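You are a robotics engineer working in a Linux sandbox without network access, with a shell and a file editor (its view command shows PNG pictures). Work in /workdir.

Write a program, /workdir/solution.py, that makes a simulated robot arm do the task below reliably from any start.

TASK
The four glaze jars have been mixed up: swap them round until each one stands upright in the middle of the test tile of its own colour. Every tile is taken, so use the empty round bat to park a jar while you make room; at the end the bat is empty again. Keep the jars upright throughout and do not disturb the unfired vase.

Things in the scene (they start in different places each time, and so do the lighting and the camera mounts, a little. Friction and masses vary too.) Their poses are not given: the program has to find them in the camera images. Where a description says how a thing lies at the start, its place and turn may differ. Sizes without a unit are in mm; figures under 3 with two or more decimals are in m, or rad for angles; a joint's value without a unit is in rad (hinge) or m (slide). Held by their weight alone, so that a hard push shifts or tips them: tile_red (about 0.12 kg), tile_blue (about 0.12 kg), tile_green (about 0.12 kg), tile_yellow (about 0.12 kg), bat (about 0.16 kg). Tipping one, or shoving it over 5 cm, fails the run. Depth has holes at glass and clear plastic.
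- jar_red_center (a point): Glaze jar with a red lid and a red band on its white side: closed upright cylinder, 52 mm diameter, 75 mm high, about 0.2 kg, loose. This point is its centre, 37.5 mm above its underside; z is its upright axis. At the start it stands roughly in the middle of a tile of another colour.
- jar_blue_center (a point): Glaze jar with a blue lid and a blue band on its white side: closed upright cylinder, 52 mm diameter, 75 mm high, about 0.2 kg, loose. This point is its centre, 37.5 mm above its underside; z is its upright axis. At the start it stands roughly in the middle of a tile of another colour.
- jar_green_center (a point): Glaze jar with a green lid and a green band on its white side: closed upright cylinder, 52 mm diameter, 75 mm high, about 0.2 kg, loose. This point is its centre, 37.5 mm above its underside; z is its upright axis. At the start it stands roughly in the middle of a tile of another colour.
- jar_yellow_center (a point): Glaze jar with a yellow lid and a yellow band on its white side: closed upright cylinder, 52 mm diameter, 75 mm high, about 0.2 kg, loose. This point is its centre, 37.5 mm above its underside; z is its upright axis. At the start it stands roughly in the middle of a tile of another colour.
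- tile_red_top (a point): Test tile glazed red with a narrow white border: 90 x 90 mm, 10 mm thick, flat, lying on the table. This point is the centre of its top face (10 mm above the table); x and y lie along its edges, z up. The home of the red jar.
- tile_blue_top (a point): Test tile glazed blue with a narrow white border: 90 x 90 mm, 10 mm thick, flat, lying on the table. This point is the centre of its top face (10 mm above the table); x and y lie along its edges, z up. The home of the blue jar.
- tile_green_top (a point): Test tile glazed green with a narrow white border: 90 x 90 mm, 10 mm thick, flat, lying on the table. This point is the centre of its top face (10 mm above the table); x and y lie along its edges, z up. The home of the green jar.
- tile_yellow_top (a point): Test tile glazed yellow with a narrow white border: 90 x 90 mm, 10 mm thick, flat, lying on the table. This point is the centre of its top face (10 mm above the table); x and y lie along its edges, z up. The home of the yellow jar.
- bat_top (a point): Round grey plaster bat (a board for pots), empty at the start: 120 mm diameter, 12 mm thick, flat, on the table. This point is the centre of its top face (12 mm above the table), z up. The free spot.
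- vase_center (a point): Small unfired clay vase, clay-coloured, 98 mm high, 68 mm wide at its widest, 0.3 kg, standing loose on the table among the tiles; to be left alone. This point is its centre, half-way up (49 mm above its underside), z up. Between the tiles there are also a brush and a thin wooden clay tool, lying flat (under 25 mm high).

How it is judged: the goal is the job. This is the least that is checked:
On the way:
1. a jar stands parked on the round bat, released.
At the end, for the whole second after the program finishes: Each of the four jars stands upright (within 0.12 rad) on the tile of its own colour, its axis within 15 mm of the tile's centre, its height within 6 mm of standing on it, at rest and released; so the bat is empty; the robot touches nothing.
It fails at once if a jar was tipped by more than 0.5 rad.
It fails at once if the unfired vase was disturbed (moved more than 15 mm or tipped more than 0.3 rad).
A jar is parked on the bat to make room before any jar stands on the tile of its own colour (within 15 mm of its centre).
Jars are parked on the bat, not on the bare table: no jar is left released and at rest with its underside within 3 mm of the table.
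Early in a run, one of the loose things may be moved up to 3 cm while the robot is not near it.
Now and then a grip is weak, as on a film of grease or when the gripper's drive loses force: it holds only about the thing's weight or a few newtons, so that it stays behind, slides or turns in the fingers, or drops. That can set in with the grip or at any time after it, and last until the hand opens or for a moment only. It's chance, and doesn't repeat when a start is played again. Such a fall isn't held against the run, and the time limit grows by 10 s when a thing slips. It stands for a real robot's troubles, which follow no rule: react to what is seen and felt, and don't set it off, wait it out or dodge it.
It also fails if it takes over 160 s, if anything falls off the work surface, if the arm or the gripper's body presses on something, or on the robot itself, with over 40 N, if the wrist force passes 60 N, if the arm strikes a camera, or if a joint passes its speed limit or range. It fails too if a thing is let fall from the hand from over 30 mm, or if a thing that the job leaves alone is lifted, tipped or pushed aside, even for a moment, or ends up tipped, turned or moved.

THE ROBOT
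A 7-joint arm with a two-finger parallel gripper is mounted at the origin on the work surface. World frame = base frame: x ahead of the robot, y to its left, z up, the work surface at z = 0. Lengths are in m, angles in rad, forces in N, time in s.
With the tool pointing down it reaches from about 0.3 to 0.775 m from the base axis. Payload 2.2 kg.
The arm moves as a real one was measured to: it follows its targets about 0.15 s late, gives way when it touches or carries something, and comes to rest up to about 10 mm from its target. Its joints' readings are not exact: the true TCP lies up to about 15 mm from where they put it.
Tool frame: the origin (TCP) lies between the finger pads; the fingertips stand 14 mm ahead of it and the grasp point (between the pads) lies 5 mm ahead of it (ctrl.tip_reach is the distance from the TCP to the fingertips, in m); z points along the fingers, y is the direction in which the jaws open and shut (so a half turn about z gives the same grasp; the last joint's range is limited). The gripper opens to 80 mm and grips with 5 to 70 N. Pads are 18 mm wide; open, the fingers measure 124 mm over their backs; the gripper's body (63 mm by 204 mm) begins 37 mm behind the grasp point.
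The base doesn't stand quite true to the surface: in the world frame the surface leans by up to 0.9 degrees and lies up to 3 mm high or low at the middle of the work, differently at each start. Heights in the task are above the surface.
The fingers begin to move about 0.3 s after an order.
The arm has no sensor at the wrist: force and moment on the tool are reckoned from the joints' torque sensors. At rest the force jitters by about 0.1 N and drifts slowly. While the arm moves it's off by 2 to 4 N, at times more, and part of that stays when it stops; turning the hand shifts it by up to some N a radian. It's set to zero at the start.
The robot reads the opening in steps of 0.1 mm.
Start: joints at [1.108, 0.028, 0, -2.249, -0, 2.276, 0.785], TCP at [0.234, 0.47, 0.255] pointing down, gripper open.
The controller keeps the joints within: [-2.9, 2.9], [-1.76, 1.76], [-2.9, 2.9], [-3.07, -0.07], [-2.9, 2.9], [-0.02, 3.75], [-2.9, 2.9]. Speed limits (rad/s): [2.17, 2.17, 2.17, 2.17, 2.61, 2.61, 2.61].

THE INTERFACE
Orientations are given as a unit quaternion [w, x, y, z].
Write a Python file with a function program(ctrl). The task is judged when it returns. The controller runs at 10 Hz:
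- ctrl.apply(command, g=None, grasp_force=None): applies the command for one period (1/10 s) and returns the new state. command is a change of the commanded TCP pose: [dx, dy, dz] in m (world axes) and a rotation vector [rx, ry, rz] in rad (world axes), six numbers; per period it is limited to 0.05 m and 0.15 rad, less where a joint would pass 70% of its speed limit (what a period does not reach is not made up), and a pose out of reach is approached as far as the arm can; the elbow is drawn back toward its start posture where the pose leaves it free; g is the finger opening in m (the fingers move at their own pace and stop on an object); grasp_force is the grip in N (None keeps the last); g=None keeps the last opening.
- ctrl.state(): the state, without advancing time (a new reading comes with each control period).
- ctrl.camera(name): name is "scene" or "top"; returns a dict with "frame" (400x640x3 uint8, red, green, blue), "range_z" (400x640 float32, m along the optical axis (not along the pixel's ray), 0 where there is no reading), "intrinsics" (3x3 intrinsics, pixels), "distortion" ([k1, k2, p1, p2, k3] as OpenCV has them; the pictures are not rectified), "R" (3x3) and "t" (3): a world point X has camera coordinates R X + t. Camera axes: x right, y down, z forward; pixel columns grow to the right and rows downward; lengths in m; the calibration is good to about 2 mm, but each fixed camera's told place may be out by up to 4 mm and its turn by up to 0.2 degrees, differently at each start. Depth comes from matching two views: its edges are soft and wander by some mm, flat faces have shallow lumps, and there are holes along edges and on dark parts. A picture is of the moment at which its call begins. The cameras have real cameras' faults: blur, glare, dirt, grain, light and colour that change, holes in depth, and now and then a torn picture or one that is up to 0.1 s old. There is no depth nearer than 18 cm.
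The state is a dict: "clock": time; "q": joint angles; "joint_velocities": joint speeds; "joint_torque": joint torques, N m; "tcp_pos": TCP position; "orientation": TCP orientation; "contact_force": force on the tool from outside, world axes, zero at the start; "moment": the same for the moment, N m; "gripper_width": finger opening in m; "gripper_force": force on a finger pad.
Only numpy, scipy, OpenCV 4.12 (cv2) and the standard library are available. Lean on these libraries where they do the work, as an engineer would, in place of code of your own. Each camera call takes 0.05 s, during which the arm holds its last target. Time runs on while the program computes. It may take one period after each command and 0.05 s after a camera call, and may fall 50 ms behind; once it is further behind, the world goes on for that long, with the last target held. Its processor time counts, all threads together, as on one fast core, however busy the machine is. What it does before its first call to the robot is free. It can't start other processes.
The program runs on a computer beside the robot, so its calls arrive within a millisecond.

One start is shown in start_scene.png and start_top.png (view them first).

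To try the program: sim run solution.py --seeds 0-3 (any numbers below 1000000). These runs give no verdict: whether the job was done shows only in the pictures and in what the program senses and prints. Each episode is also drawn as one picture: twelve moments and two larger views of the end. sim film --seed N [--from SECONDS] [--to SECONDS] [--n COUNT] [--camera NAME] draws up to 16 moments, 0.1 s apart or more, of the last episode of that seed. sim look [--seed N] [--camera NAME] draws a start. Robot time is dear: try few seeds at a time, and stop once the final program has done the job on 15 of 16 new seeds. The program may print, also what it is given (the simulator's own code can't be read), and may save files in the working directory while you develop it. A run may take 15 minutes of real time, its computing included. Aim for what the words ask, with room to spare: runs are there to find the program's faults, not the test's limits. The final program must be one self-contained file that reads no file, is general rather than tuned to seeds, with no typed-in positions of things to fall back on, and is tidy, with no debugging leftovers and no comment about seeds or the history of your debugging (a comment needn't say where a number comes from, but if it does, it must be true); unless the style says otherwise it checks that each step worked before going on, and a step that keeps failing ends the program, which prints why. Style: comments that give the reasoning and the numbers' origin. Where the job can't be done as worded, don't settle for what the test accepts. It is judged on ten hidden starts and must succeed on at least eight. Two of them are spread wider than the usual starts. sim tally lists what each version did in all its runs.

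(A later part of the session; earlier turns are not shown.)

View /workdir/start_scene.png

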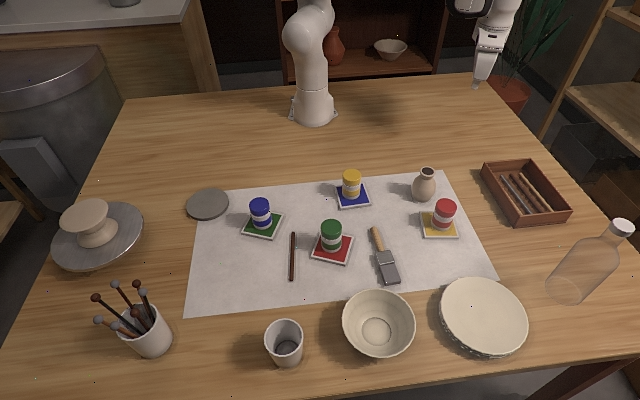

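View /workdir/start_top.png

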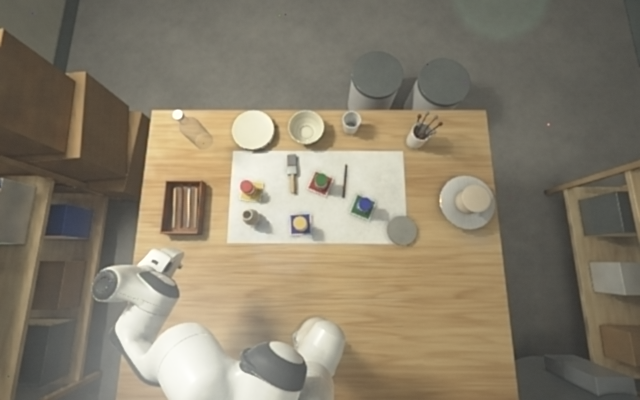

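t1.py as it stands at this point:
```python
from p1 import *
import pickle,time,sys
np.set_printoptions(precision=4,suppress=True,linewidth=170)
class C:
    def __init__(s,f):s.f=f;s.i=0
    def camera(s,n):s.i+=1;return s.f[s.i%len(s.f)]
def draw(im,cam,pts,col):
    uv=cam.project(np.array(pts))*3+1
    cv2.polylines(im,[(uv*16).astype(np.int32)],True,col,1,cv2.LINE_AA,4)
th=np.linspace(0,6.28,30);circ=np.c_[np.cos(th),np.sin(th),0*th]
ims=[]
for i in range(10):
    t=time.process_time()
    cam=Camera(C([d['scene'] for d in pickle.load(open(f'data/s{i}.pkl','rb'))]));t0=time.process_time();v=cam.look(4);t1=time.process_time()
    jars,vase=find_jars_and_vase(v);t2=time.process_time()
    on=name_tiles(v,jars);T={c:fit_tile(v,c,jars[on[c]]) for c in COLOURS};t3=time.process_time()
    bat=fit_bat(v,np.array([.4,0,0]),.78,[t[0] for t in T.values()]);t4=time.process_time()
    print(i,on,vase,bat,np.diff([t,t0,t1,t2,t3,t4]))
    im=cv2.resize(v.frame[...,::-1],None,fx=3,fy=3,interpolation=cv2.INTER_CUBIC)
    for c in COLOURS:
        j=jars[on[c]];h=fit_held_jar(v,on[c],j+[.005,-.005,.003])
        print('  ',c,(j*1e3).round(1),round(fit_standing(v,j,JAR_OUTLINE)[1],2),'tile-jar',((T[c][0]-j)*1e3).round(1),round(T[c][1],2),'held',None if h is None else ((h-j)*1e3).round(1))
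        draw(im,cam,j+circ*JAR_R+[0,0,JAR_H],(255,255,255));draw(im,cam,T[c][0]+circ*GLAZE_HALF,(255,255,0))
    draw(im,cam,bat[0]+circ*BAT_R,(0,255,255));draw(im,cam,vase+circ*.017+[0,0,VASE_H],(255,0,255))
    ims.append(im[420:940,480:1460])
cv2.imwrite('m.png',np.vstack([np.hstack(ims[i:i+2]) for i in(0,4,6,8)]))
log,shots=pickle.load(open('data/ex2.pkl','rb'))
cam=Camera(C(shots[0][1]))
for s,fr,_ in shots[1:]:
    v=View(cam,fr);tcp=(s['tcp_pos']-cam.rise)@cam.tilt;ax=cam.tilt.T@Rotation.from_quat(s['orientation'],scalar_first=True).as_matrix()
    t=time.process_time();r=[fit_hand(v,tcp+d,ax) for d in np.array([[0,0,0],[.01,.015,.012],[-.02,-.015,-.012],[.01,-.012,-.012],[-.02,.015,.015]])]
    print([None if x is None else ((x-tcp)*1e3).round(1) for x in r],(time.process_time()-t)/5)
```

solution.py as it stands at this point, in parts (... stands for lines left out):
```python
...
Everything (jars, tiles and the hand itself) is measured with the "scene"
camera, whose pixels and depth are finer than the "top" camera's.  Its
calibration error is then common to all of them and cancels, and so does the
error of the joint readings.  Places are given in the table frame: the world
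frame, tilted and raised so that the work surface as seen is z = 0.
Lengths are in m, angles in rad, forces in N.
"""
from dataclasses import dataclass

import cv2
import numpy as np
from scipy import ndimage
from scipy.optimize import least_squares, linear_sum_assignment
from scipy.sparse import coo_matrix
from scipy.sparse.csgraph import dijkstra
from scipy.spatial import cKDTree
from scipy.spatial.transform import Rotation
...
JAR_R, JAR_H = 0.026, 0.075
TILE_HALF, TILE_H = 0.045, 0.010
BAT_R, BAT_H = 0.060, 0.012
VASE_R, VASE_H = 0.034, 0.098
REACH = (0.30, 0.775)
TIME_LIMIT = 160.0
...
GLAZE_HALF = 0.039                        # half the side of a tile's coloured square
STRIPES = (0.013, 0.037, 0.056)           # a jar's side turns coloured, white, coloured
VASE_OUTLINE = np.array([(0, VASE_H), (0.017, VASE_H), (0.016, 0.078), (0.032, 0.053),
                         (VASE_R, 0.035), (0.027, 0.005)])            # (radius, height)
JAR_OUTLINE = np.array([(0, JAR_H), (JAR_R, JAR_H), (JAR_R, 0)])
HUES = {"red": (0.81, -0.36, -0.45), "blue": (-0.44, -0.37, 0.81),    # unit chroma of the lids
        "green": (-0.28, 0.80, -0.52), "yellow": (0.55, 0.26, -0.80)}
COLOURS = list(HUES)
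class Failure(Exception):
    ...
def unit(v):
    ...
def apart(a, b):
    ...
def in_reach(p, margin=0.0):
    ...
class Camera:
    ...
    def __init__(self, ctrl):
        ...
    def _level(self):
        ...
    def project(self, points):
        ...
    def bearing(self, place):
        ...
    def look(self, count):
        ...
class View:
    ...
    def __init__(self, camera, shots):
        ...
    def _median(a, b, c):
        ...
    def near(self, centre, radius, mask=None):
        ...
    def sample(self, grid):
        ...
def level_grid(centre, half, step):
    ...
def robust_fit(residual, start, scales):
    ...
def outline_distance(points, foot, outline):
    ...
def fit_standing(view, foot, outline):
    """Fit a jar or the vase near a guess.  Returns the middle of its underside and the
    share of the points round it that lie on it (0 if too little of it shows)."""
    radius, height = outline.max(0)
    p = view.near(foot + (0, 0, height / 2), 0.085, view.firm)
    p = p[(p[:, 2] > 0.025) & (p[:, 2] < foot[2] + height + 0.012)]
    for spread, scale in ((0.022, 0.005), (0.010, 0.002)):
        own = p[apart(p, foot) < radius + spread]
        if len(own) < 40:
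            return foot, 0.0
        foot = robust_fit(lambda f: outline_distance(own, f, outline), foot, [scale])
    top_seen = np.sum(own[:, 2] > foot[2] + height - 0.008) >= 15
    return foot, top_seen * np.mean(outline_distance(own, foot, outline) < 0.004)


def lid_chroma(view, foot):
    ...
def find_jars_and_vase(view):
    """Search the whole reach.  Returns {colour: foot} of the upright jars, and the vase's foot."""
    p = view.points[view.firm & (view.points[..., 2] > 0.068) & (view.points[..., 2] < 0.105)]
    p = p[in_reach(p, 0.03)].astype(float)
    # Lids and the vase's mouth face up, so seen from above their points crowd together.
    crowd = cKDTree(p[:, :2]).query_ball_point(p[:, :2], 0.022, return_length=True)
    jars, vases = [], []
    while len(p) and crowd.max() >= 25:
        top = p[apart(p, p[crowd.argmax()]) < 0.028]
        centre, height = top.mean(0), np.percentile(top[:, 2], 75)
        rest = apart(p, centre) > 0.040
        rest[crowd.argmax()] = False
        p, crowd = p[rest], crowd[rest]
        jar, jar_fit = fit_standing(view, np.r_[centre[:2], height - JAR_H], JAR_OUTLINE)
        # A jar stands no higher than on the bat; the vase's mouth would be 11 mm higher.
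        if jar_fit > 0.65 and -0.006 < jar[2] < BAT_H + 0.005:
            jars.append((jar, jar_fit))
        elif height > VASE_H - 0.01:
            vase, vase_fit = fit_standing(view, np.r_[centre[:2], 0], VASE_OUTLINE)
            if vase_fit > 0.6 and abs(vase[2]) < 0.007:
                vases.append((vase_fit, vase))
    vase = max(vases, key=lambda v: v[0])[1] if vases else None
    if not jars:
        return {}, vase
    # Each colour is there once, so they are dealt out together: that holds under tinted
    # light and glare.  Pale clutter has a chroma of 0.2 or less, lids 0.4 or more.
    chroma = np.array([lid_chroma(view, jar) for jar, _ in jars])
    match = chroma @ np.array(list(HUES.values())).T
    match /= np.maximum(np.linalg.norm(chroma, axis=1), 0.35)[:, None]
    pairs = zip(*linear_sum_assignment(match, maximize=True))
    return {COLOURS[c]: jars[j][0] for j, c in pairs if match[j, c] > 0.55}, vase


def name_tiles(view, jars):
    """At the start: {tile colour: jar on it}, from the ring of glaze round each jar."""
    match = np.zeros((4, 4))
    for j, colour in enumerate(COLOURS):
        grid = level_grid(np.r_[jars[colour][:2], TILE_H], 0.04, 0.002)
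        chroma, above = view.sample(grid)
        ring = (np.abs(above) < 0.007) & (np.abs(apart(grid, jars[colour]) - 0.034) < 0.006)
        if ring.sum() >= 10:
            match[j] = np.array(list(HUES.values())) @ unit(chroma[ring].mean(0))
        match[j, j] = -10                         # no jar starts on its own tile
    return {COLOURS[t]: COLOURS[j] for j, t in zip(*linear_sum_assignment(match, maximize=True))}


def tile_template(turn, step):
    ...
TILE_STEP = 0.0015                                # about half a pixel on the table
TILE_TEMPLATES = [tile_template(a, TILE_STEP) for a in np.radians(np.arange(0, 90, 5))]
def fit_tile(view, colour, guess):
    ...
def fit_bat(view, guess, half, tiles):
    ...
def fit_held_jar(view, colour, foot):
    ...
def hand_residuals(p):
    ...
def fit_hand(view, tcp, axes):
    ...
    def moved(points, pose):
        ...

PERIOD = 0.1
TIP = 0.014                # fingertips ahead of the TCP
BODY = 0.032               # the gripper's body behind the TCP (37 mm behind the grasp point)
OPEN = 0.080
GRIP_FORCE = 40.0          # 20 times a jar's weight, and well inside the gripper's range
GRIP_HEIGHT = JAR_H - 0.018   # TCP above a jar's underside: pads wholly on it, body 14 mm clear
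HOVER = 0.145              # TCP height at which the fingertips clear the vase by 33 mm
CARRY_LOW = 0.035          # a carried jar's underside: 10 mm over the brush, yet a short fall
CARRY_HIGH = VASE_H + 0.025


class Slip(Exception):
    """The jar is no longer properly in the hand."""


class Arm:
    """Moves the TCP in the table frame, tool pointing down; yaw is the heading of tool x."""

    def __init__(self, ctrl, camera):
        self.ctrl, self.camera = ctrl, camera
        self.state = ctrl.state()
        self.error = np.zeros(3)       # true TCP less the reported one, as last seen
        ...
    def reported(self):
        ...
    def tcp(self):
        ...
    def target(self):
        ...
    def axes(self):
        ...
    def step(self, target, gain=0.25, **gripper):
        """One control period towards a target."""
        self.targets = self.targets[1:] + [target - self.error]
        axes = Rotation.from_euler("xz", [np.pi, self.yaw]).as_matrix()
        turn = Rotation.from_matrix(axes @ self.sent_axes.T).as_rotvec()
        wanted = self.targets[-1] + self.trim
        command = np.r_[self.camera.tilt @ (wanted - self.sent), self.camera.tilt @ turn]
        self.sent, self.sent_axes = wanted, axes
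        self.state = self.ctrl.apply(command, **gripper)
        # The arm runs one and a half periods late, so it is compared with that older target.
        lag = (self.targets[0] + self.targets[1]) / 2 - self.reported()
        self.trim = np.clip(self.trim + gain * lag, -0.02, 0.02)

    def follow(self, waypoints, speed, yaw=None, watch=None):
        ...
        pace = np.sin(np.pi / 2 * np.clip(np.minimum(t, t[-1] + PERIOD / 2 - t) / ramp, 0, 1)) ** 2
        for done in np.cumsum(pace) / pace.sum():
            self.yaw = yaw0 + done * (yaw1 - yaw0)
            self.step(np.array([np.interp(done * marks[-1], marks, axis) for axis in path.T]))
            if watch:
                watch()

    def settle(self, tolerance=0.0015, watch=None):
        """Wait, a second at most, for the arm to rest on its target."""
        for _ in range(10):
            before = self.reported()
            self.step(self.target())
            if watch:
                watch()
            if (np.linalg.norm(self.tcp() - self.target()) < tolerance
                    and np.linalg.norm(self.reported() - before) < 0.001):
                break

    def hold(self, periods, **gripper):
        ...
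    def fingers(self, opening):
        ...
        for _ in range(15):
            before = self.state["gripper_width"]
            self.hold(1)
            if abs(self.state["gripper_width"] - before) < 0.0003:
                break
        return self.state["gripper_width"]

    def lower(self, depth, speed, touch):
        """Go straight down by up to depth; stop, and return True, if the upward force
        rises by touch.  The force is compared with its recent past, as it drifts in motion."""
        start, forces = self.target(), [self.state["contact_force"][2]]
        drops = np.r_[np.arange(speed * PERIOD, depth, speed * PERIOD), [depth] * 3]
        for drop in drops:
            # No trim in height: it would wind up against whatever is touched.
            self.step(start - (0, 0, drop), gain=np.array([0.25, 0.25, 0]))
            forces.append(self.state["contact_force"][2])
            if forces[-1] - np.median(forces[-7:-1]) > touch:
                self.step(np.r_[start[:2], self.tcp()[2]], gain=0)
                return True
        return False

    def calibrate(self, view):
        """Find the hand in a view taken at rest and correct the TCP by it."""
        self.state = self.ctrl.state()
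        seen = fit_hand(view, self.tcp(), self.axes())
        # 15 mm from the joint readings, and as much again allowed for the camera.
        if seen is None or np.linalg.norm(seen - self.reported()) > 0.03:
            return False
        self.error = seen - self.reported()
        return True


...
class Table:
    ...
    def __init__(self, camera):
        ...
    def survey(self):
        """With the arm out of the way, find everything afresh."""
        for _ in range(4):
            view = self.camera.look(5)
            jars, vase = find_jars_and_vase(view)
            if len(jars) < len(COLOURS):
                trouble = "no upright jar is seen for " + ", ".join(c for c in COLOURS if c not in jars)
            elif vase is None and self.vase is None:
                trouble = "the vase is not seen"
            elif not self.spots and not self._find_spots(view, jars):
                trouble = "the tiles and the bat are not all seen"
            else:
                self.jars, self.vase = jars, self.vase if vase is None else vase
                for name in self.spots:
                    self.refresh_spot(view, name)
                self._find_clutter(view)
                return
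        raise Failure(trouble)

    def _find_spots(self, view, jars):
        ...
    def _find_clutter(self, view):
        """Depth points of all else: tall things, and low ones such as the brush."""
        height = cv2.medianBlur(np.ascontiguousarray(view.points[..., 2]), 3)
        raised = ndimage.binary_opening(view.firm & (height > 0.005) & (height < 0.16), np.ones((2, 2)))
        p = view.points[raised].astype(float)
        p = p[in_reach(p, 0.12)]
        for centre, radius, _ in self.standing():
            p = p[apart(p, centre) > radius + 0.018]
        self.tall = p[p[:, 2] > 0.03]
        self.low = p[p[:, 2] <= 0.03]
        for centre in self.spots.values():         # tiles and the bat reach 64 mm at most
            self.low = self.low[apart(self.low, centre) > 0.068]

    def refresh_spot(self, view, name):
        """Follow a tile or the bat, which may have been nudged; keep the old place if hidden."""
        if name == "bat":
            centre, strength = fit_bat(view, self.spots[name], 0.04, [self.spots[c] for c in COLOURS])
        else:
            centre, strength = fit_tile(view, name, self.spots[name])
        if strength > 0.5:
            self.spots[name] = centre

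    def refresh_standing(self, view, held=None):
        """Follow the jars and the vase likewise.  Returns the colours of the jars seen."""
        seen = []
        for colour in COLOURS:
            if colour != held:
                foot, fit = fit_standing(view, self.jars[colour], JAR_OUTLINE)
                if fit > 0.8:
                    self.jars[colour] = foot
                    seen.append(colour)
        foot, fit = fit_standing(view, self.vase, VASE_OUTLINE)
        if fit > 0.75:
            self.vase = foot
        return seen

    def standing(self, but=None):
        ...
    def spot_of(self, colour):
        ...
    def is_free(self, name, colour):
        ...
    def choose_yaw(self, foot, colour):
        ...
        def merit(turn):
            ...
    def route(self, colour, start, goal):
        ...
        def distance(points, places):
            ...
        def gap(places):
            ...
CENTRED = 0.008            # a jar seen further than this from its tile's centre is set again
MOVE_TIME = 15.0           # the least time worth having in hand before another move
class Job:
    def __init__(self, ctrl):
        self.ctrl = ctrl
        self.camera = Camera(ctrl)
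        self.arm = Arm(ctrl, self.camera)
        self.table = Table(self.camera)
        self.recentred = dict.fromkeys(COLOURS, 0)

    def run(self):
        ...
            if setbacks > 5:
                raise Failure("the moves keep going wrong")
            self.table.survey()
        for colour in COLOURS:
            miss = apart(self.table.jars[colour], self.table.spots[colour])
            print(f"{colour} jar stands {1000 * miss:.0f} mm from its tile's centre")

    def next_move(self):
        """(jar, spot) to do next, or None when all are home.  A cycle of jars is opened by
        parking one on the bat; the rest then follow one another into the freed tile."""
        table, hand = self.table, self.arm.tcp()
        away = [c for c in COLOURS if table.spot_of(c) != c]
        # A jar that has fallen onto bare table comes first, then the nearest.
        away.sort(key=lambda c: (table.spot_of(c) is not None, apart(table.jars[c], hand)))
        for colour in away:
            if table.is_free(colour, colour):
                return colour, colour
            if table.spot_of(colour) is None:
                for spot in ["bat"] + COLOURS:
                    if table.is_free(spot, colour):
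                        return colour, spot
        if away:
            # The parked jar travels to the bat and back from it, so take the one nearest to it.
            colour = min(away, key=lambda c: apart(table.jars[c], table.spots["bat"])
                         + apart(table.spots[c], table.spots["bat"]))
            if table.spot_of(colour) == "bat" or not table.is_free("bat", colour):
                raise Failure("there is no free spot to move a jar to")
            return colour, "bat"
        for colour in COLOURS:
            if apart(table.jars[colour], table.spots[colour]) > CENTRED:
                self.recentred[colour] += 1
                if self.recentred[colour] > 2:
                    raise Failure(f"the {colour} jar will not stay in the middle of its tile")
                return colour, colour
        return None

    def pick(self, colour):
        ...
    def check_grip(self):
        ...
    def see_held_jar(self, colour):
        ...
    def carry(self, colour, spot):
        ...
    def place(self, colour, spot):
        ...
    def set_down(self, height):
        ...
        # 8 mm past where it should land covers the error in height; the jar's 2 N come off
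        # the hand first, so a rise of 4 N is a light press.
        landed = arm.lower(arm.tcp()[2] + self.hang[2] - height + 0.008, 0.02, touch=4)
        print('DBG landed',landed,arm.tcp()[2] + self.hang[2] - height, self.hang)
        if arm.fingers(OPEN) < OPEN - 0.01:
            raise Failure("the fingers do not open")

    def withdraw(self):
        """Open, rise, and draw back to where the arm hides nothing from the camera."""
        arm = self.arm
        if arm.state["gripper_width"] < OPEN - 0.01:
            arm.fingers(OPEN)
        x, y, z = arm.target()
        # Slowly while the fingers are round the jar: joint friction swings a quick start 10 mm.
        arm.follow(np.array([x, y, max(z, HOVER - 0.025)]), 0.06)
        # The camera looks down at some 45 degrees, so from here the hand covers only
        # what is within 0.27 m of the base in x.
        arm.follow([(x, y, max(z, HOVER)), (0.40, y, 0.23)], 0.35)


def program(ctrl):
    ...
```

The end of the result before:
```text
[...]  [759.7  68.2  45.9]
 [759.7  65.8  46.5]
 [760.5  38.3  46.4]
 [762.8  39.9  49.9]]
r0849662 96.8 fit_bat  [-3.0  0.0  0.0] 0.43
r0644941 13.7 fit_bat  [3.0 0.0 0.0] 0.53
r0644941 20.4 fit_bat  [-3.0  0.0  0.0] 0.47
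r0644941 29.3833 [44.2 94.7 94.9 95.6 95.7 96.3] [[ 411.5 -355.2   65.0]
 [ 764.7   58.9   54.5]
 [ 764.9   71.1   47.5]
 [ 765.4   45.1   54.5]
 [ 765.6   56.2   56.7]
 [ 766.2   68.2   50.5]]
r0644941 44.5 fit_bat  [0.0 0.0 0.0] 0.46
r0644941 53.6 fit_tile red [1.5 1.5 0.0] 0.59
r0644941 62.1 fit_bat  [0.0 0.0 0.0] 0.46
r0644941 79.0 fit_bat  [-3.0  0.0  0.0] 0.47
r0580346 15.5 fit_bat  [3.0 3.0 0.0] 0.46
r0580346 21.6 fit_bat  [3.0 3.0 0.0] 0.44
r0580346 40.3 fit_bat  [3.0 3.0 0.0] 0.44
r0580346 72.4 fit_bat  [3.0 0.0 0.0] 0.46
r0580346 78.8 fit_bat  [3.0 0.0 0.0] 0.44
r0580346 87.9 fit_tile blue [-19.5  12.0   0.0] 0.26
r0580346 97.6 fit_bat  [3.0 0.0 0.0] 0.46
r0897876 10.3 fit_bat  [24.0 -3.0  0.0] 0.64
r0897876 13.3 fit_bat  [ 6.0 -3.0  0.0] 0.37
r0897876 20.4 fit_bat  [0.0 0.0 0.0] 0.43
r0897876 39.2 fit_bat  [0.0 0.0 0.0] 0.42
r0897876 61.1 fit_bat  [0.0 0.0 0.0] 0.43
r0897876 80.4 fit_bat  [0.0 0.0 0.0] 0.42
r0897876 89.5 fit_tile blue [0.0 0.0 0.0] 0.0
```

```bash
cd /workdir; python3 - <<'E'
s=open('solution.py').read()
def rep(a,b):
    global s
    assert s.count(a)==1,(s.count(a),a)
    s=s.replace(a,b)
def between(a,b,new):
    global s
    i=s.index(a);j=s.index(b,i);s=s[:i]+new+s[j:]
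rep("from dataclasses import dataclass\n\n","")
rep("if jar_fit > 0.65 and","if jar_fit > 0.55 and")
rep("        # A jar stands no higher than on the bat; the vase's mouth would be 11 mm higher.\n",
"        # An upright jar fits to 0.97 or better; the low bar admits one that leans on an edge.\n        # A jar stands no higher than on the bat; the vase's mouth is 11 mm above that lid.\n")
between("CARRY_LOW =","class Arm:",'''# Height of a carried jar's underside.  It can slide 30 mm before it leaves the fingers and
# then still clears the bat; if it drops, the fall is short and it lands on its base.
CARRY_LOW = 0.048
CARRY_HIGH = VASE_H + 0.025   # only where no way round is wide enough


class Setback(Exception):
    """A move went wrong in a way that a fresh look and another try can mend."""


class Slip(Setback):
    """The jar slid in the fingers or left them."""


''')
rep('''        self.trim = np.clip(self.trim + gain * lag, -0.02, 0.02)
''','''        self.trim = self.trim + gain * lag
        # Setting a jar down takes about 6 N; this stops well short of the 40 N allowed.
        if np.linalg.norm(self.state["contact_force"]) > 28:
            raise Failure("the hand is pressing on something")
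''')
between("    def settle(","    def hold(",'''    def settle(self, tolerance=0.002, watch=None):
        """Wait, a second at most, for the arm to rest on its target.  Returns the miss."""
        for _ in range(10):
            before = self.reported()
            self.step(self.target())
            if watch:
                watch()
            miss = np.linalg.norm(self.tcp() - self.target())
            if miss < tolerance and np.linalg.norm(self.reported() - before) < 0.001:
                break
        return miss

''')
between("    def lower(","    def calibrate(",'''    def lower(self, goal, speed, touch):
        """Go down to a goal nearly below; stop, and return True, if the upward force rises
        by touch.  The force is compared with its recent past, as it drifts in motion."""
        forces = [self.state["contact_force"][2]]
        # The goal is held for three more periods, for the arm to catch up.
        for z in np.r_[np.arange(self.target()[2], goal[2], -speed * PERIOD)[1:], [goal[2]] * 3]:
            # No trim in height: it would wind up against whatever is touched.
            self.step(np.r_[goal[:2], z], gain=np.array([0.25, 0.25, 0]))
            forces.append(self.state["contact_force"][2])
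            if forces[-1] - np.median(forces[-8:-1]) > touch:
                self.step(np.r_[goal[:2], self.tcp()[2]], gain=0)
                return True
        return False

''')
rep('''        self.tall = p[p[:, 2] > 0.03]
''','''        # Stray points smeared off an outline lie alone; a real surface has many within 10 mm.
        p = p[cKDTree(p).query_ball_point(p, 0.01, return_length=True) >= 5]
        self.tall = p[p[:, 2] > 0.03]
''')
rep('''        if strength > 0.5:
''','''        # With a jar on or over it the bat matches to 0.3-0.5, a tile to 0.6 or more.
        if strength > (0.3 if name == "bat" else 0.5):
''')
rep("                if fit > 0.8:\n","                if fit > 0.55 and abs(foot[2] - self.jars[colour][2]) < 0.008:\n")
rep("        if fit > 0.75:\n","        if fit > 0.6 and abs(foot[2]) < 0.007:\n")
between("CENTRED =","    def next_move(",'''CENTRED = 0.008            # about half the 15 mm allowed; a jar further out is set again
MOVE_TIME = 20.0           # what a move takes, from one survey to the next


class Job:
    def __init__(self, ctrl):
        self.ctrl = ctrl
        self.camera = Camera(ctrl)
        self.arm = Arm(ctrl, self.camera)
        self.table = Table(self.camera)
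        self.hang = np.zeros(3)                    # the held jar's underside, from the TCP
        self.recentred = dict.fromkeys(COLOURS, 0)

    def run(self):
        deadline, setbacks = TIME_LIMIT, 0
        while move := self.next_move():
            colour, spot = move
            clock = self.ctrl.state()["clock"]
            if clock + MOVE_TIME > deadline:
                raise Failure(f"no time is left to move the {colour} jar")
            if setbacks > 2:
                raise Failure("three moves in a row went wrong")
            print(f"{clock:5.1f} s: {colour} jar to the {spot}{'' if spot == 'bat' else ' tile'}")
            try:
                self.pick(colour)
                self.carry(colour, spot)
                self.place(colour, spot)
                setbacks = 0
            except Setback as setback:
                print(f"         setback: {setback}")
                setbacks += 1
                if isinstance(setback, Slip):
                    deadline += 10                 # the task allows this for a slip
            self.withdraw()
            self.table.survey()
        misses = (f"{c} {1000 * apart(self.table.jars[c], self.table.spots[c]):.0f} mm" for c in COLOURS)
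        print("Done. Jars seen off their tiles' centres by:", ", ".join(misses))

''')
between("    def pick(","    def withdraw(",'''    def line_up(self, colour):
        """Hover over a jar until the hand has been seen there and nothing has been moved."""
        arm, table = self.arm, self.table
        for _ in range(4):
            foot = table.jars[colour]
            yaw = table.choose_yaw(foot, colour)
            arm.follow(np.r_[foot[:2], HOVER], 0.32, yaw)
            arm.settle(0.005)
            view = self.camera.look(4)
            if colour not in table.refresh_standing(view):
                raise Setback(f"the {colour} jar is not where it was")
            if (arm.calibrate(view) and apart(foot, table.jars[colour]) < 0.008
                    and abs(table.choose_yaw(table.jars[colour], colour) - yaw) < 0.25):
                return
        raise Setback("the hand could not be lined up over the jar")

    def pick(self, colour):
        """Grip a jar, lift it to carrying height, and see that it came along."""
        arm, table = self.arm, self.table
        self.line_up(colour)
        foot = table.jars[colour]
        # The open fingers clear the jar by 14 mm a side, so the aim is settled just above it.
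        arm.follow(foot + (0, 0, JAR_H + TIP + 0.010), 0.12)
        if arm.settle() > 0.004 and arm.settle() > 0.004:
            raise Setback("the arm does not reach its place over the jar")
        if arm.lower(foot + (0, 0, GRIP_HEIGHT), 0.06, touch=HARD_TOUCH):
            raise Setback("the fingers met something on the way down")
        arm.settle()
        if abs(arm.fingers(0.0) - 2 * JAR_R) > 0.004:
            raise Setback(f"the fingers did not close on the {colour} jar")
        self.hang = foot - arm.tcp()
        gripped = self.hang[2]
        arm.follow(np.r_[foot[:2], CARRY_LOW] - self.hang, 0.07, watch=self.check_grip)
        arm.settle(0.004, self.check_grip)
        self.see_held_jar(colour)
        # A poor grip is best renewed here, over the spot the jar came from.  The stripes
        # give its height to about 3 mm.  A jar taken off the bare table can't go back there.
        slid = gripped - self.hang[2] > 0.009
        weak = arm.state["gripper_force"] < GRIP_FORCE / 2
        if (slid or weak) and table.spot_of(colour):
            self.set_down(foot)
            raise Slip("the jar slid in the fingers") if slid else Setback("the grip is weak")

    def check_grip(self):
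        if self.arm.state["gripper_width"] < 2 * JAR_R - 0.006:
            raise Slip("the jar has left the fingers")

    def see_held_jar(self, colour):
        """Look at the hand, the jar in it and the standing things.  What is hidden keeps its
        last place: the descents are guarded by force, and the next survey checks the result."""
        arm = self.arm
        self.view = self.camera.look(4)
        arm.calibrate(self.view)
        foot = fit_held_jar(self.view, colour, arm.tcp() + self.hang)
        if foot is not None:
            self.hang = foot - arm.tcp()
        self.table.refresh_standing(self.view, held=colour)

    def carry(self, colour, spot):
        arm, table = self.arm, self.table
        table.refresh_spot(self.view, spot)
        start, goal = arm.target() + self.hang, table.spots[spot]
        path, clear = table.route(colour, start, goal)
        height = CARRY_LOW if clear else CARRY_HIGH
        if not clear:
            arm.follow(np.r_[start[:2], height] - self.hang, 0.12, watch=self.check_grip)
        arm.follow(np.c_[path, np.full(len(path), height)] - self.hang, 0.2,
                   table.choose_yaw(goal, colour), self.check_grip)
        if not clear:
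            arm.settle(0.004, self.check_grip)
            self.see_held_jar(colour)
            arm.follow(np.r_[goal[:2], CARRY_LOW] - self.hang, 0.08, watch=self.check_grip)

    def place(self, colour, spot):
        """Bring the jar over the spot's centre, as both are seen in one view, and set it down."""
        arm, table = self.arm, self.table
        for _ in range(3):
            arm.settle(0.005, self.check_grip)
            self.see_held_jar(colour)
            table.refresh_spot(self.view, spot)
            goal = table.spots[spot]
            # A short correction is made on the way down; after a long one, look again.
            if apart(arm.tcp() + self.hang, goal) < 0.012:
                break
            arm.follow(np.r_[goal[:2] - self.hang[:2], arm.target()[2]], 0.08,
                       table.choose_yaw(goal, colour), self.check_grip)
        self.set_down(goal)

    def set_down(self, foot):
        """Lower the jar until it stands at foot, and let go."""
        arm = self.arm
        goal = foot - self.hang
        if not arm.lower(goal + (0, 0, 0.010), 0.04, touch=HARD_TOUCH):
            arm.settle(watch=self.check_grip)
            # 10 mm past the landing covers the error in height.  If no touch is felt by then,
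            # the jar stands all the same and a weak grip is sliding down it.
            landed = arm.lower(goal - (0, 0, 0.010), 0.02, touch=LIGHT_TOUCH)
        else: landed='early'
        print('DBG',landed,((arm.tcp()-goal)*1e3).round(1),(self.hang*1e3).round(1))
        if arm.fingers(OPEN) < OPEN - 0.01:
            raise Failure("the fingers do not open")

''')
rep("HOVER = 0.145 ","""HARD_TOUCH = 8.0           # above the 4.5 N by which the force jumps when the arm reverses
LIGHT_TOUCH = 4.0          # going slowly: the jar's 2 N coming off the hand, and a light press
HOVER = 0.145 """)
rep("y, 0.23)], 0.35)","y, 0.23)], 0.3)")
rep("        self.recentred = dict","        self.view = None                           # the last look at the held jar\n        self.recentred = dict")
open('solution.py','w').write(s)
E
cat > st.py <<'E'
from solution import *
import pickle
np.set_printoptions(precision=1,suppress=True,linewidth=170)
rng=np.random.default_rng(0)
class C:
    def __init__(s,f,fx):s.f=f;s.i=0;s.fx=fx
    def camera(s,n):
        s.i+=1;c=dict(s.f[s.i%len(s.f)]);return s.fx(c)
def col(g,n=0,add=0,holes=0,blur=0):
    def fx(c):
        f=c['frame']*np.array(g)+add
        if blur:f=cv2.GaussianBlur(f,(0,0),blur)
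        c['frame']=np.clip(f+rng.normal(0,n,f.shape),0,255).astype('u1')
        if holes:c['range_z']=c['range_z']*(cv2.GaussianBlur(rng.normal(size=(400,640)),(0,0),2)*7<holes)
        return c
    return fx
for i in range(10):
    F=[d['scene'] for d in pickle.load(open(f'data/s{i}.pkl','rb'))]
    cam=Camera(C(F,lambda c:c));T=Table(cam);o=[]
    for fx in(col([2,2,2]),col([.35]*3,4),col([1.25,1,.7]),col([.75,1,1.35]),col([.6]*3,0,90),col([1]*3,10,blur=1.2),col([1]*3,holes=.8)):
        try:
            U=Table(Camera(C(F,fx)));o.append('%.0f/%.0f'%(max(apart(U.spots[k],T.spots[k]) for k in T.spots)*1e3,max(apart(U.jars[k],T.jars[k]) for k in T.jars)*1e3))
        except Failure as e:o.append(str(e))
    v=cam.look(4);bad=0
    for a in np.arange(8)*np.pi/4:
        d=.032*np.array([np.cos(a),np.sin(a),0])
        for f,ol in [(j,JAR_OUTLINE) for j in T.jars.values()]+[(T.vase,VASE_OUTLINE)]:
            g,q=fit_standing(v,f+d,ol);bad+=apart(g,f)>.003 or q<.6
        for c in COLOURS:
            g,q=fit_tile(v,c,T.spots[c]+d);bad+=100*(apart(g,T.spots[c])>.004 or q<.5)
    print(i,o,'nudge fails',bad,'vasefit',round(fit_standing(v,T.vase,VASE_OUTLINE)[1],2),[round(T.choose_yaw(T.jars[c],c)-cam.bearing(T.jars[c]),1) for c in COLOURS].__str__().replace('np.float64',''))
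E
OMP_NUM_THREADS=1 python3 st.py
```

```text
Traceback (most recent call last):
  File "/workdir/st.py", line 22, in <module>
    U=Table(Camera(C(F,fx)));o.append('%.0f/%.0f'%(max(apart(U.spots[k],T.spots[k]) for k in T.spots)*1e3,max(apart(U.jars[k],T.jars[k]) for k in T.jars)*1e3))
            ~~~~~~^^^^^^^^^
  File "/workdir/solution.py", line 67, in __init__
    shot = ctrl.camera("scene")
  File "/workdir/st.py", line 8, in camera
    s.i+=1;c=dict(s.f[s.i%len(s.f)]);return s.fx(c)
                                            ~~~~^^^
  File "/workdir/st.py", line 12, in fx
    if blur:f=cv2.GaussianBlur(f,(0,0),blur)
              ~~~~~~~~~~~~~~~~^^^^^^^^^^^^^^
cv2.error: OpenCV(4.12.0) /io/opencv/modules/imgproc/src/filter.simd.hpp:2998: error: (-213:The function/feature is not implemented) Unsupported combination of source format (=20), and buffer format (=21) in function 'getLinearRowFilter'
```

```bash
cd /workdir; sed -i 's/np.array(g)+add/np.array(g,float)+add/' st.py; OMP_NUM_THREADS=1 python3 st.py
```

```text
0 ['0/0', '2/0', '0/0', '0/0', 'no upright jar is seen for green', '2/0', '2/0'] nudge fails 1 vasefit 0.99 [(0.0), (0.0), (0.0), (0.0)]
1 ['2/0', '2/0', '2/0', '2/0', 'no upright jar is seen for green', '2/0', '4/1'] nudge fails 2 vasefit 0.99 [(0.0), (0.0), (0.0), (0.0)]
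2 ['2/0', '0/0', '0/0', '0/0', 'no upright jar is seen for green', '2/0', '1/1'] nudge fails 1 vasefit 0.98 [(0.0), (0.0), (0.0), (0.0)]
3 ['2/0', '2/0', '0/0', '1/0', 'no upright jar is seen for green', '2/0', '1/1'] nudge fails 100 vasefit 0.98 [(0.0), (0.0), (0.0), (0.0)]
4 ['2/0', '2/0', 'no upright jar is seen for blue', '0/0', 'no upright jar is seen for blue, green', '2/0', '1/2'] nudge fails 101 vasefit 0.99 [(0.0), (0.0), (0.0), (0.0)]
5 ['no upright jar is seen for red', '2/0', '4/0', 'no upright jar is seen for red, yellow', 'no upright jar is seen for blue, green', '2/0', '3/0'] nudge fails 1 vasefit 1.0 [(0.0), (0.0), (0.0), (0.0)]
6 ['0/0', '0/0', '1/0', '0/0', 'no upright jar is seen for green', '2/0', '2/2'] nudge fails 0 vasefit 0.98 [(0.2), (0.0), (0.4), (0.0)]
7 ['0/0', '0/0', '0/0', '2/0', 'no upright jar is seen for green', '2/0', '1/1'] nudge fails 2 vasefit 0.95 [(0.0), (0.0), (-0.4), (0.0)]
8 ['1/0', '0/0', '2/0', '1/0', 'no upright jar is seen for green', '2/0', '2/1'] nudge fails 1 vasefit 0.99 [(0.0), (0.0), (0.0), (0.0)]
9 ['2/1', '0/0', '1/0', '1/0', 'no upright jar is seen for green', '3/0', '1/1'] nudge fails 0 vasefit 1.0 [(0.0), (0.0), (0.0), (0.0)]
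```

```bash
cd /workdir; python3 - <<'E'
s=open('solution.py').read()
i=s.index("    if not jars:\n");j=s.index("def name_tiles")
s=s[:i]+'''    feet = [foot for foot, _ in sorted(jars, key=lambda j: -j[1])[:len(COLOURS)]]
    if len(feet) < len(COLOURS):
        return {}, vase
    # Each colour is there once, so they are dealt out together, and each lid is judged
    # against the mean of all four: tinted light and glare then drop out.
    chroma, hues = np.array([lid_chroma(view, foot) for foot in feet]), np.array(list(HUES.values()))
    match = np.array([[unit(c) @ unit(h) for h in hues - hues.mean(0)] for c in chroma - chroma.mean(0)])
    rows, columns = linear_sum_assignment(match, maximize=True)
    if match[rows, columns].min() < 0.5:
        return {}, vase
    return {COLOURS[c]: feet[r] for r, c in zip(rows, columns)}, vase


'''+s[j:]
s=s.replace('''"""Search the whole reach.  Returns {colour: foot} of the upright jars, and the vase's foot."""''','''"""Search the whole reach.  Returns {colour: foot} of the jars (empty unless all four
    are seen upright), and the vase's foot (or None)."""''')
s=s.replace('''            if len(jars) < len(COLOURS):
                trouble = "no upright jar is seen for " + ", ".join(c for c in COLOURS if c not in jars)
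''','''            if not jars:
                trouble = "the four jars are not all seen standing; one may have fallen over"
''')
s=s.replace('''    p = view.near(foot + (0, 0, height / 2), 0.085, view.firm)''','''    p = view.near(foot + (0, 0, height / 2), 0.095, view.firm)''')
s=s.replace('''    for spread, scale in ((0.022, 0.005), (0.010, 0.002)):
        own = p[apart(p, foot) < radius + spread]
        if len(own) < 40:
            return foot, 0.0
''','''    # The top is seen whole, so its points first take up a nudge of up to 30 mm.
    top = p[(p[:, 2] > foot[2] + height - 0.008) & (apart(p, foot) < outline[1, 0] + 0.030)]
    if len(top) >= 15:
        foot = np.r_[np.median(top[:, :2], axis=0), foot[2]]
    for spread, scale in ((0.018, 0.005), (0.010, 0.002)):
        own = p[apart(p, foot) < radius + spread]
        if len(own) < 40:
            return foot, 0.0
''')
open('solution.py','w').write(s)
E
sed -i "s/g,q=fit_tile(v,c,T.spots\[c\]+d);/g,q=fit_tile(v,c,T.spots[c]+d);(apart(g,T.spots[c])>.004 or q<.5) and print('   ',c,a,(g-T.spots[c])*1e3,q);/" st.py; OMP_NUM_THREADS=1 python3 st.py
```

```text
0 ['0/0', '2/0', '0/0', '0/0', '2/0', '2/0', '2/0'] nudge fails 0 vasefit 0.99 [(0.0), (0.0), (0.0), (0.0)]
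1 ['2/0', '2/0', '0/0', '0/0', '2/0', '2/0', '4/0'] nudge fails 0 vasefit 0.99 [(0.0), (0.0), (0.0), (0.0)]
2 ['2/0', '0/0', '0/0', '0/0', '2/0', '3/0', '1/1'] nudge fails 0 vasefit 0.98 [(0.0), (0.0), (0.0), (0.0)]
    blue 3.9269908169872414 [4.4 1.4 0. ] 0.9089328050613403
3 ['2/0', '2/0', '0/0', '1/0', '2/0', '3/0', '2/1'] nudge fails 100 vasefit 0.98 [(0.0), (0.0), (0.0), (0.0)]
    blue 2.356194490192345 [4.4 0.1 0. ] 0.9553950428962708
4 ['2/0', '2/0', '2/0', '2/0', '2/0', '2/0', '3/1'] nudge fails 100 vasefit 0.99 [(0.0), (0.0), (0.0), (0.0)]
5 ['1/0', '2/0', '4/0', '2/0', '2/0', '2/0', '3/1'] nudge fails 0 vasefit 1.0 [(0.0), (0.0), (0.0), (0.0)]
6 ['0/0', '0/0', '1/0', '0/0', '2/0', '2/0', '1/1'] nudge fails 0 vasefit 0.98 [(0.2), (0.0), (0.4), (0.0)]
7 ['0/0', '1/0', '0/0', '2/0', '1/0', '2/0', '1/1'] nudge fails 0 vasefit 0.95 [(0.0), (0.0), (-0.4), (0.0)]
8 ['1/0', '0/0', '2/0', '1/0', '0/0', '2/0', '1/1'] nudge fails 0 vasefit 0.99 [(0.0), (0.0), (0.0), (0.0)]
Traceback (most recent call last):
  File "/workdir/st.py", line 19, in <module>
    cam=Camera(C(F,lambda c:c));T=Table(cam);o=[]
                                  ~~~~~^^^^^
  File "/workdir/solution.py", line 523, in __init__
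    self.survey()
    ~~~~~~~~~~~^^
  File "/workdir/solution.py", line 542, in survey
    raise Failure(trouble)
solution.Failure: the four jars are not all seen standing; one may have fallen over
```

```bash
cd /workdir; cat > c.py <<'E'
import solution as S,pickle,numpy as np
np.set_printoptions(precision=3,suppress=True,linewidth=170)
class C:
    def __init__(s,f):s.f=f;s.i=0
    def camera(s,n):s.i+=1;return s.f[s.i%len(s.f)]
f0=S.fit_standing
def f(v,foot,o):
    r=f0(v,foot,o);print('   ',len(o),foot,r[0],round(r[1],2),S.lid_chroma(v,r[0]));return r
S.fit_standing=f
for i in (9,4,7):
    cam=S.Camera(C([d['scene'] for d in pickle.load(open(f'data/s{i}.pkl','rb'))]));print(i);S.find_jars_and_vase(cam.look(5))
E
python3 c.py
```

```text
9
    3 [ 0.666 -0.211  0.023] [ 0.663 -0.212  0.022] 0.68 [ 0.191 -0.015 -0.174]
    6 [ 0.666 -0.211  0.   ] [ 0.657 -0.213 -0.   ] 1.0 [ 0.195 -0.003 -0.189]
    3 [0.664 0.139 0.01 ] [0.656 0.145 0.009] 0.99 [ 0.464  0.203 -0.667]
    3 [ 0.544 -0.359  0.009] [ 0.536 -0.362  0.009] 0.99 [-0.086  0.37  -0.287]
    3 [ 0.534 -0.572  0.011] [ 0.534 -0.583  0.005] 0.4 [ 0.2    0.003 -0.204]
    3 [0.546 0.009 0.009] [0.536 0.01  0.009] 1.0 [ 0.863 -0.383 -0.482]
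    3 [0.53  0.263 0.009] [0.522 0.266 0.009] 0.98 [-0.375 -0.297  0.67 ]
    3 [ 0.491 -0.573 -0.001] [ 0.531 -0.574  0.   ] 0.39 [ 0.18   0.002 -0.182]
    3 [ 0.502 -0.375 -0.003] [ 0.536 -0.362  0.008] 0.99 [-0.087  0.37  -0.287]
4
    3 [ 0.673 -0.035  0.023] [ 0.67  -0.034  0.022] 0.69 [ 0.352 -0.063 -0.286]
    6 [ 0.673 -0.035  0.   ] [ 0.664 -0.033 -0.   ] 0.99 [ 0.31  -0.02  -0.278]
    3 [ 0.629 -0.276  0.011] [ 0.62  -0.278  0.01 ] 1.0 [ 0.793 -0.353 -0.44 ]
    3 [0.629 0.288 0.009] [0.621 0.294 0.008] 0.99 [-0.028 -0.324  0.353]
    3 [ 0.534 -0.573  0.01 ] [ 0.538 -0.587  0.004] 0.42 [ 0.17   0.011 -0.183]
    3 [ 0.406 -0.303  0.009] [ 0.396 -0.305  0.008] 0.99 [-0.027  0.37  -0.339]
    3 [0.409 0.335 0.009] [0.4   0.341 0.008] 0.98 [ 0.456  0.198 -0.654]
    3 [ 0.491 -0.571 -0.004] [ 0.533 -0.57  -0.001] 0.39 [ 0.141  0.008 -0.15 ]
    3 [ 0.591 -0.289 -0.   ] [ 0.62  -0.278  0.01 ] 1.0 [ 0.792 -0.352 -0.44 ]
    3 [ 0.594  0.311 -0.002] [0.621 0.294 0.008] 0.99 [-0.028 -0.324  0.353]
7
    3 [0.621 0.007 0.009] [0.613 0.008 0.009] 1.0 [-0.283 -0.23   0.514]
    3 [0.542 0.164 0.01 ] [0.532 0.169 0.01 ] 1.0 [ 0.659 -0.312 -0.347]
    3 [ 0.507 -0.142  0.01 ] [ 0.496 -0.143  0.009] 0.99 [-0.135  0.369 -0.232]
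    3 [ 0.538 -0.571  0.01 ] [ 0.54  -0.585  0.002] 0.4 [ 0.171 -0.008 -0.165]
    3 [ 0.455 -0.031  0.02 ] [ 0.45  -0.031  0.02 ] 0.7 [ 0.188 -0.028 -0.148]
    6 [ 0.455 -0.031  0.   ] [ 0.446 -0.03  -0.002] 0.95 [ 0.165 -0.01  -0.155]
    3 [0.517 0.316 0.009] [0.507 0.321 0.008] 1.0 [ 0.395  0.156 -0.549]
    3 [ 0.494 -0.574 -0.002] [ 0.536 -0.572 -0.001] 0.4 [ 0.156 -0.009 -0.148]
```

```bash
cd /workdir; python3 - <<'E'
s=open('solution.py').read()
i=s.index("        jar, jar_fit = fit_standing(view, np.r_[centre");j=s.index("    vase = max(vases")
s=s[:i]+'''        jar, jar_fit = fit_standing(view, np.r_[centre[:2], height - JAR_H], JAR_OUTLINE)
        vase, vase_fit = None, 0.0
        if height > VASE_H - 0.010:
            vase, vase_fit = fit_standing(view, np.r_[centre[:2], 0], VASE_OUTLINE)
        # The right outline fits to 0.95 or better and other clutter to about 0.4; the bar
        # is set low to admit a jar that leans on an edge.  No jar stands above the bat's top.
        if vase_fit > max(jar_fit, 0.6) and abs(vase[2]) < 0.007:
            vases.append((vase_fit, vase))
        elif (jar_fit > 0.55 and -0.006 < jar[2] < BAT_H + 0.006
              and all(apart(jar, other) > JAR_R for other, _ in jars)):
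            jars.append((jar, jar_fit))
'''+s[j:]
open('solution.py','w').write(s)
E
OMP_NUM_THREADS=1 python3 st.py | cut -c1-110
cat solution.py devtail.py > dev.py
cat > inj.py <<'E'


_prog2=program
def program(ctrl):
    # forced faults: a drop mid-carry on move 1, a slide at lift on move 3
    n=[0,0]; c0=Job.carry; g0=Job.check_grip; p0=Job.pick
    class X:
        def state(s): return ctrl.state()
        def camera(s,k): return ctrl.camera(k)
        def apply(s,c,**k):
            if todo:
                t=todo.pop(0)
                if t is not None: k=dict(k,g=t)
            return ctrl.apply(c,**k)
    todo=[]
    def carry(s,*a):
        n[0]+=1
        if n[0]==2: todo.extend([None]*11+[.056,None,0.])
        return c0(s,*a)
    Job.carry=carry
    _prog2(X())
E
cat dev.py inj.py > devi.py; sim run dev.py --seeds 10-12; sim run devi.py --seeds 13
```

```text
0 ['0/0', '2/0', '0/0', '0/0', '2/0', '2/0', '2/0'] nudge fails 0 vasefit 0.99 [(0.0), (0.0), (0.0), (0.0)]
1 ['2/0', '2/0', '2/0', '2/0', '2/0', '2/0', '1/1'] nudge fails 0 vasefit 0.99 [(0.0), (0.0), (0.0), (0.0)]
2 ['2/0', '2/0', '0/0', '0/0', '2/0', '2/0', '1/1'] nudge fails 0 vasefit 0.98 [(0.0), (0.0), (0.0), (0.0)]
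    blue 3.9269908169872414 [4.4 1.4 0. ] 0.9089328050613403
3 ['2/0', '2/0', '0/0', '1/0', '2/0', '1/0', '3/1'] nudge fails 100 vasefit 0.98 [(0.0), (0.0), (0.0), (0.0)]
    blue 2.356194490192345 [ 5.9 -1.4  0. ] 0.9541204571723938
4 ['2/0', '2/0', '2/0', '0/0', '2/0', '2/0', '1/1'] nudge fails 100 vasefit 0.99 [(0.0), (0.0), (0.0), (0.0)]
5 ['1/0', '2/0', '4/0', '2/0', '2/0', '2/0', '4/1'] nudge fails 0 vasefit 1.0 [(0.0), (0.0), (0.0), (0.0)]
6 ['0/0', '0/0', '1/0', '0/0', '2/0', '2/0', '3/1'] nudge fails 0 vasefit 0.98 [(0.2), (0.0), (0.4), (0.0)]
7 ['0/0', '2/0', '0/0', '2/0', '1/0', '2/0', '1/0'] nudge fails 0 vasefit 0.95 [(0.0), (0.0), (-0.4), (0.0)]
8 ['1/0', '0/0', '2/0', '1/0', '0/0', '2/0', '3/0'] nudge fails 0 vasefit 0.99 [(0.0), (0.0), (0.0), (0.0)]
9 ['2/0', '0/0', '0/0', '1/0', '2/0', '2/0', '1/1'] nudge fails 0 vasefit 1.0 [(0.0), (0.0), (0.0), (0.0)]
seed 10: ran (110.43 s, 2.93 s of it while the program computed)
  peaks (forces smoothed over 0.04 s; joint_speed as a share of its limit): {'wrist_N': 5.23, 'joint_speed': 0.56}
  printed:
      0.8 s: blue jar to the bat
    DBG True [ 0.2  0.1 -0.1] [ -0.3  -0.3 -56.9]
     18.8 s: green jar to the green tile
    DBG True [0.6 0.1 0. ] [ -0.2  -1.4 -56.7]
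     36.8 s: blue jar to the blue tile
    DBG True [ 0.  -0.5  0.2] [  0.5   1.2 -54.4]
     55.2 s: red jar to the bat
    DBG True [-0.4 -0.2  2.1] [  1.1  -1.  -58.5]
     72.6 s: yellow jar to the yellow tile
    DBG True [ 0.4 -0.3  1.1] [ -0.9   3.3 -53.9]
     90.2 s: red jar to the red tile
    DBG True [0.1 0.1 1.6] [  1.7   0.9 -53.8]
    Done. Jars seen off their tiles' centres by: red 2 mm, blue 3 mm, green 1 mm, yellow 1 mm
    log data/r0835510.pkl
seed 11: ran (117.07 s, 2.98 s of it while the program computed)
  peaks (forces smoothed over 0.04 s; joint_speed as a share of its limit): {'wrist_N': 6.28, 'joint_speed': 0.6}
  printed:
      0.8 s: red jar to the bat
    DBG True [0.3 0.2 0. ] [  0.6  -0.7 -58.8]
     20.3 s: yellow jar to the yellow tile
    DBG True [-0.   0.2  0. ] [ -0.1   0.1 -57.7]
     41.5 s: blue jar to the blue tile
    DBG True [ 0.4 -0.   2.3] [  1.2   0.4 -51.2]
     62.8 s: green jar to the green tile
    DBG True [0.  0.1 0.8] [ -1.2  -0.9 -56.2]
     81.3 s: red jar to the red tile
    DBG True [ 0.3 -0.3 -1.1] [ -0.9  -0.6 -55.7]
             setback: the grip is weak
     96.9 s: red jar to the red tile
    DBG True [ 0.4 -0.7  2.1] [ -2.7   1.8 -56.9]
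    Done. Jars seen off their tiles' centres by: red 1 mm, blue 2 mm, green 1 mm, yellow 1 mm
    log data/r0547821.pkl
seed 12: ran (71.23 s, 2.08 s of it while the program computed)
  peaks (forces smoothed over 0.04 s; joint_speed as a share of its limit): {'wrist_N': 7.28, 'joint_speed': 0.51}
  printed:
      0.8 s: red jar to the bat
    DBG True [ 0.6 -0.1 -2.3] [ -0.2   1.5 -59.8]
     20.3 s: yellow jar to the yellow tile
    DBG True [-0.   0.3 -0. ] [ -0.1   1.2 -56. ]
     38.8 s: red jar to the red tile
    DBG True [-0.1  0.3  0.6] [  1.5  -0.9 -54.9]
     56.2 s: green jar to the bat
             setback: the jar has left the fingers
    Stopped: the four jars are not all seen standing; one may have fallen over.
    log data/r0363371.pkl
seed 10 drawn, picture: /workdir/pics/film_19_10.png
seed 11 drawn, picture: /workdir/pics/film_19_11.png
seed 12 drawn, picture: /workdir/pics/film_19_12.png
3 run
seed 13: ran (121.02 s, 3.23 s of it while the program computed)
  peaks (forces smoothed over 0.04 s; joint_speed as a share of its limit): {'wrist_N': 13.75, 'joint_speed': 0.51}
  printed:
      1.0 s: red jar to the bat
    DBG True [0.1 0.  2.9] [  5.2  -2.6 -55. ]
     19.6 s: green jar to the green tile
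    DBG early [ 2.9  2.5 37.4] [ -1.8  -1.  -56.4]
     34.2 s: red jar to the red tile
    DBG True [0.6 0.1 1.5] [ -4.5  -1.7 -55.2]
     51.5 s: yellow jar to the bat
    DBG True [-0.1 -0.1  3. ] [  0.8   0.6 -53.5]
     77.0 s: blue jar to the blue tile
    DBG True [-1.   0.2  3.1] [  2.5   3.1 -51.2]
     97.8 s: yellow jar to the yellow tile
    DBG True [ 0.3 -0.1 -1.6] [ -7.5   0.9 -61.4]
    Done. Jars seen off their tiles' centres by: red 2 mm, blue 1 mm, green 4 mm, yellow 2 mm
    log data/r0714284.pkl
seed 13 drawn, picture: /workdir/pics/film_20_13.png
1 run
```

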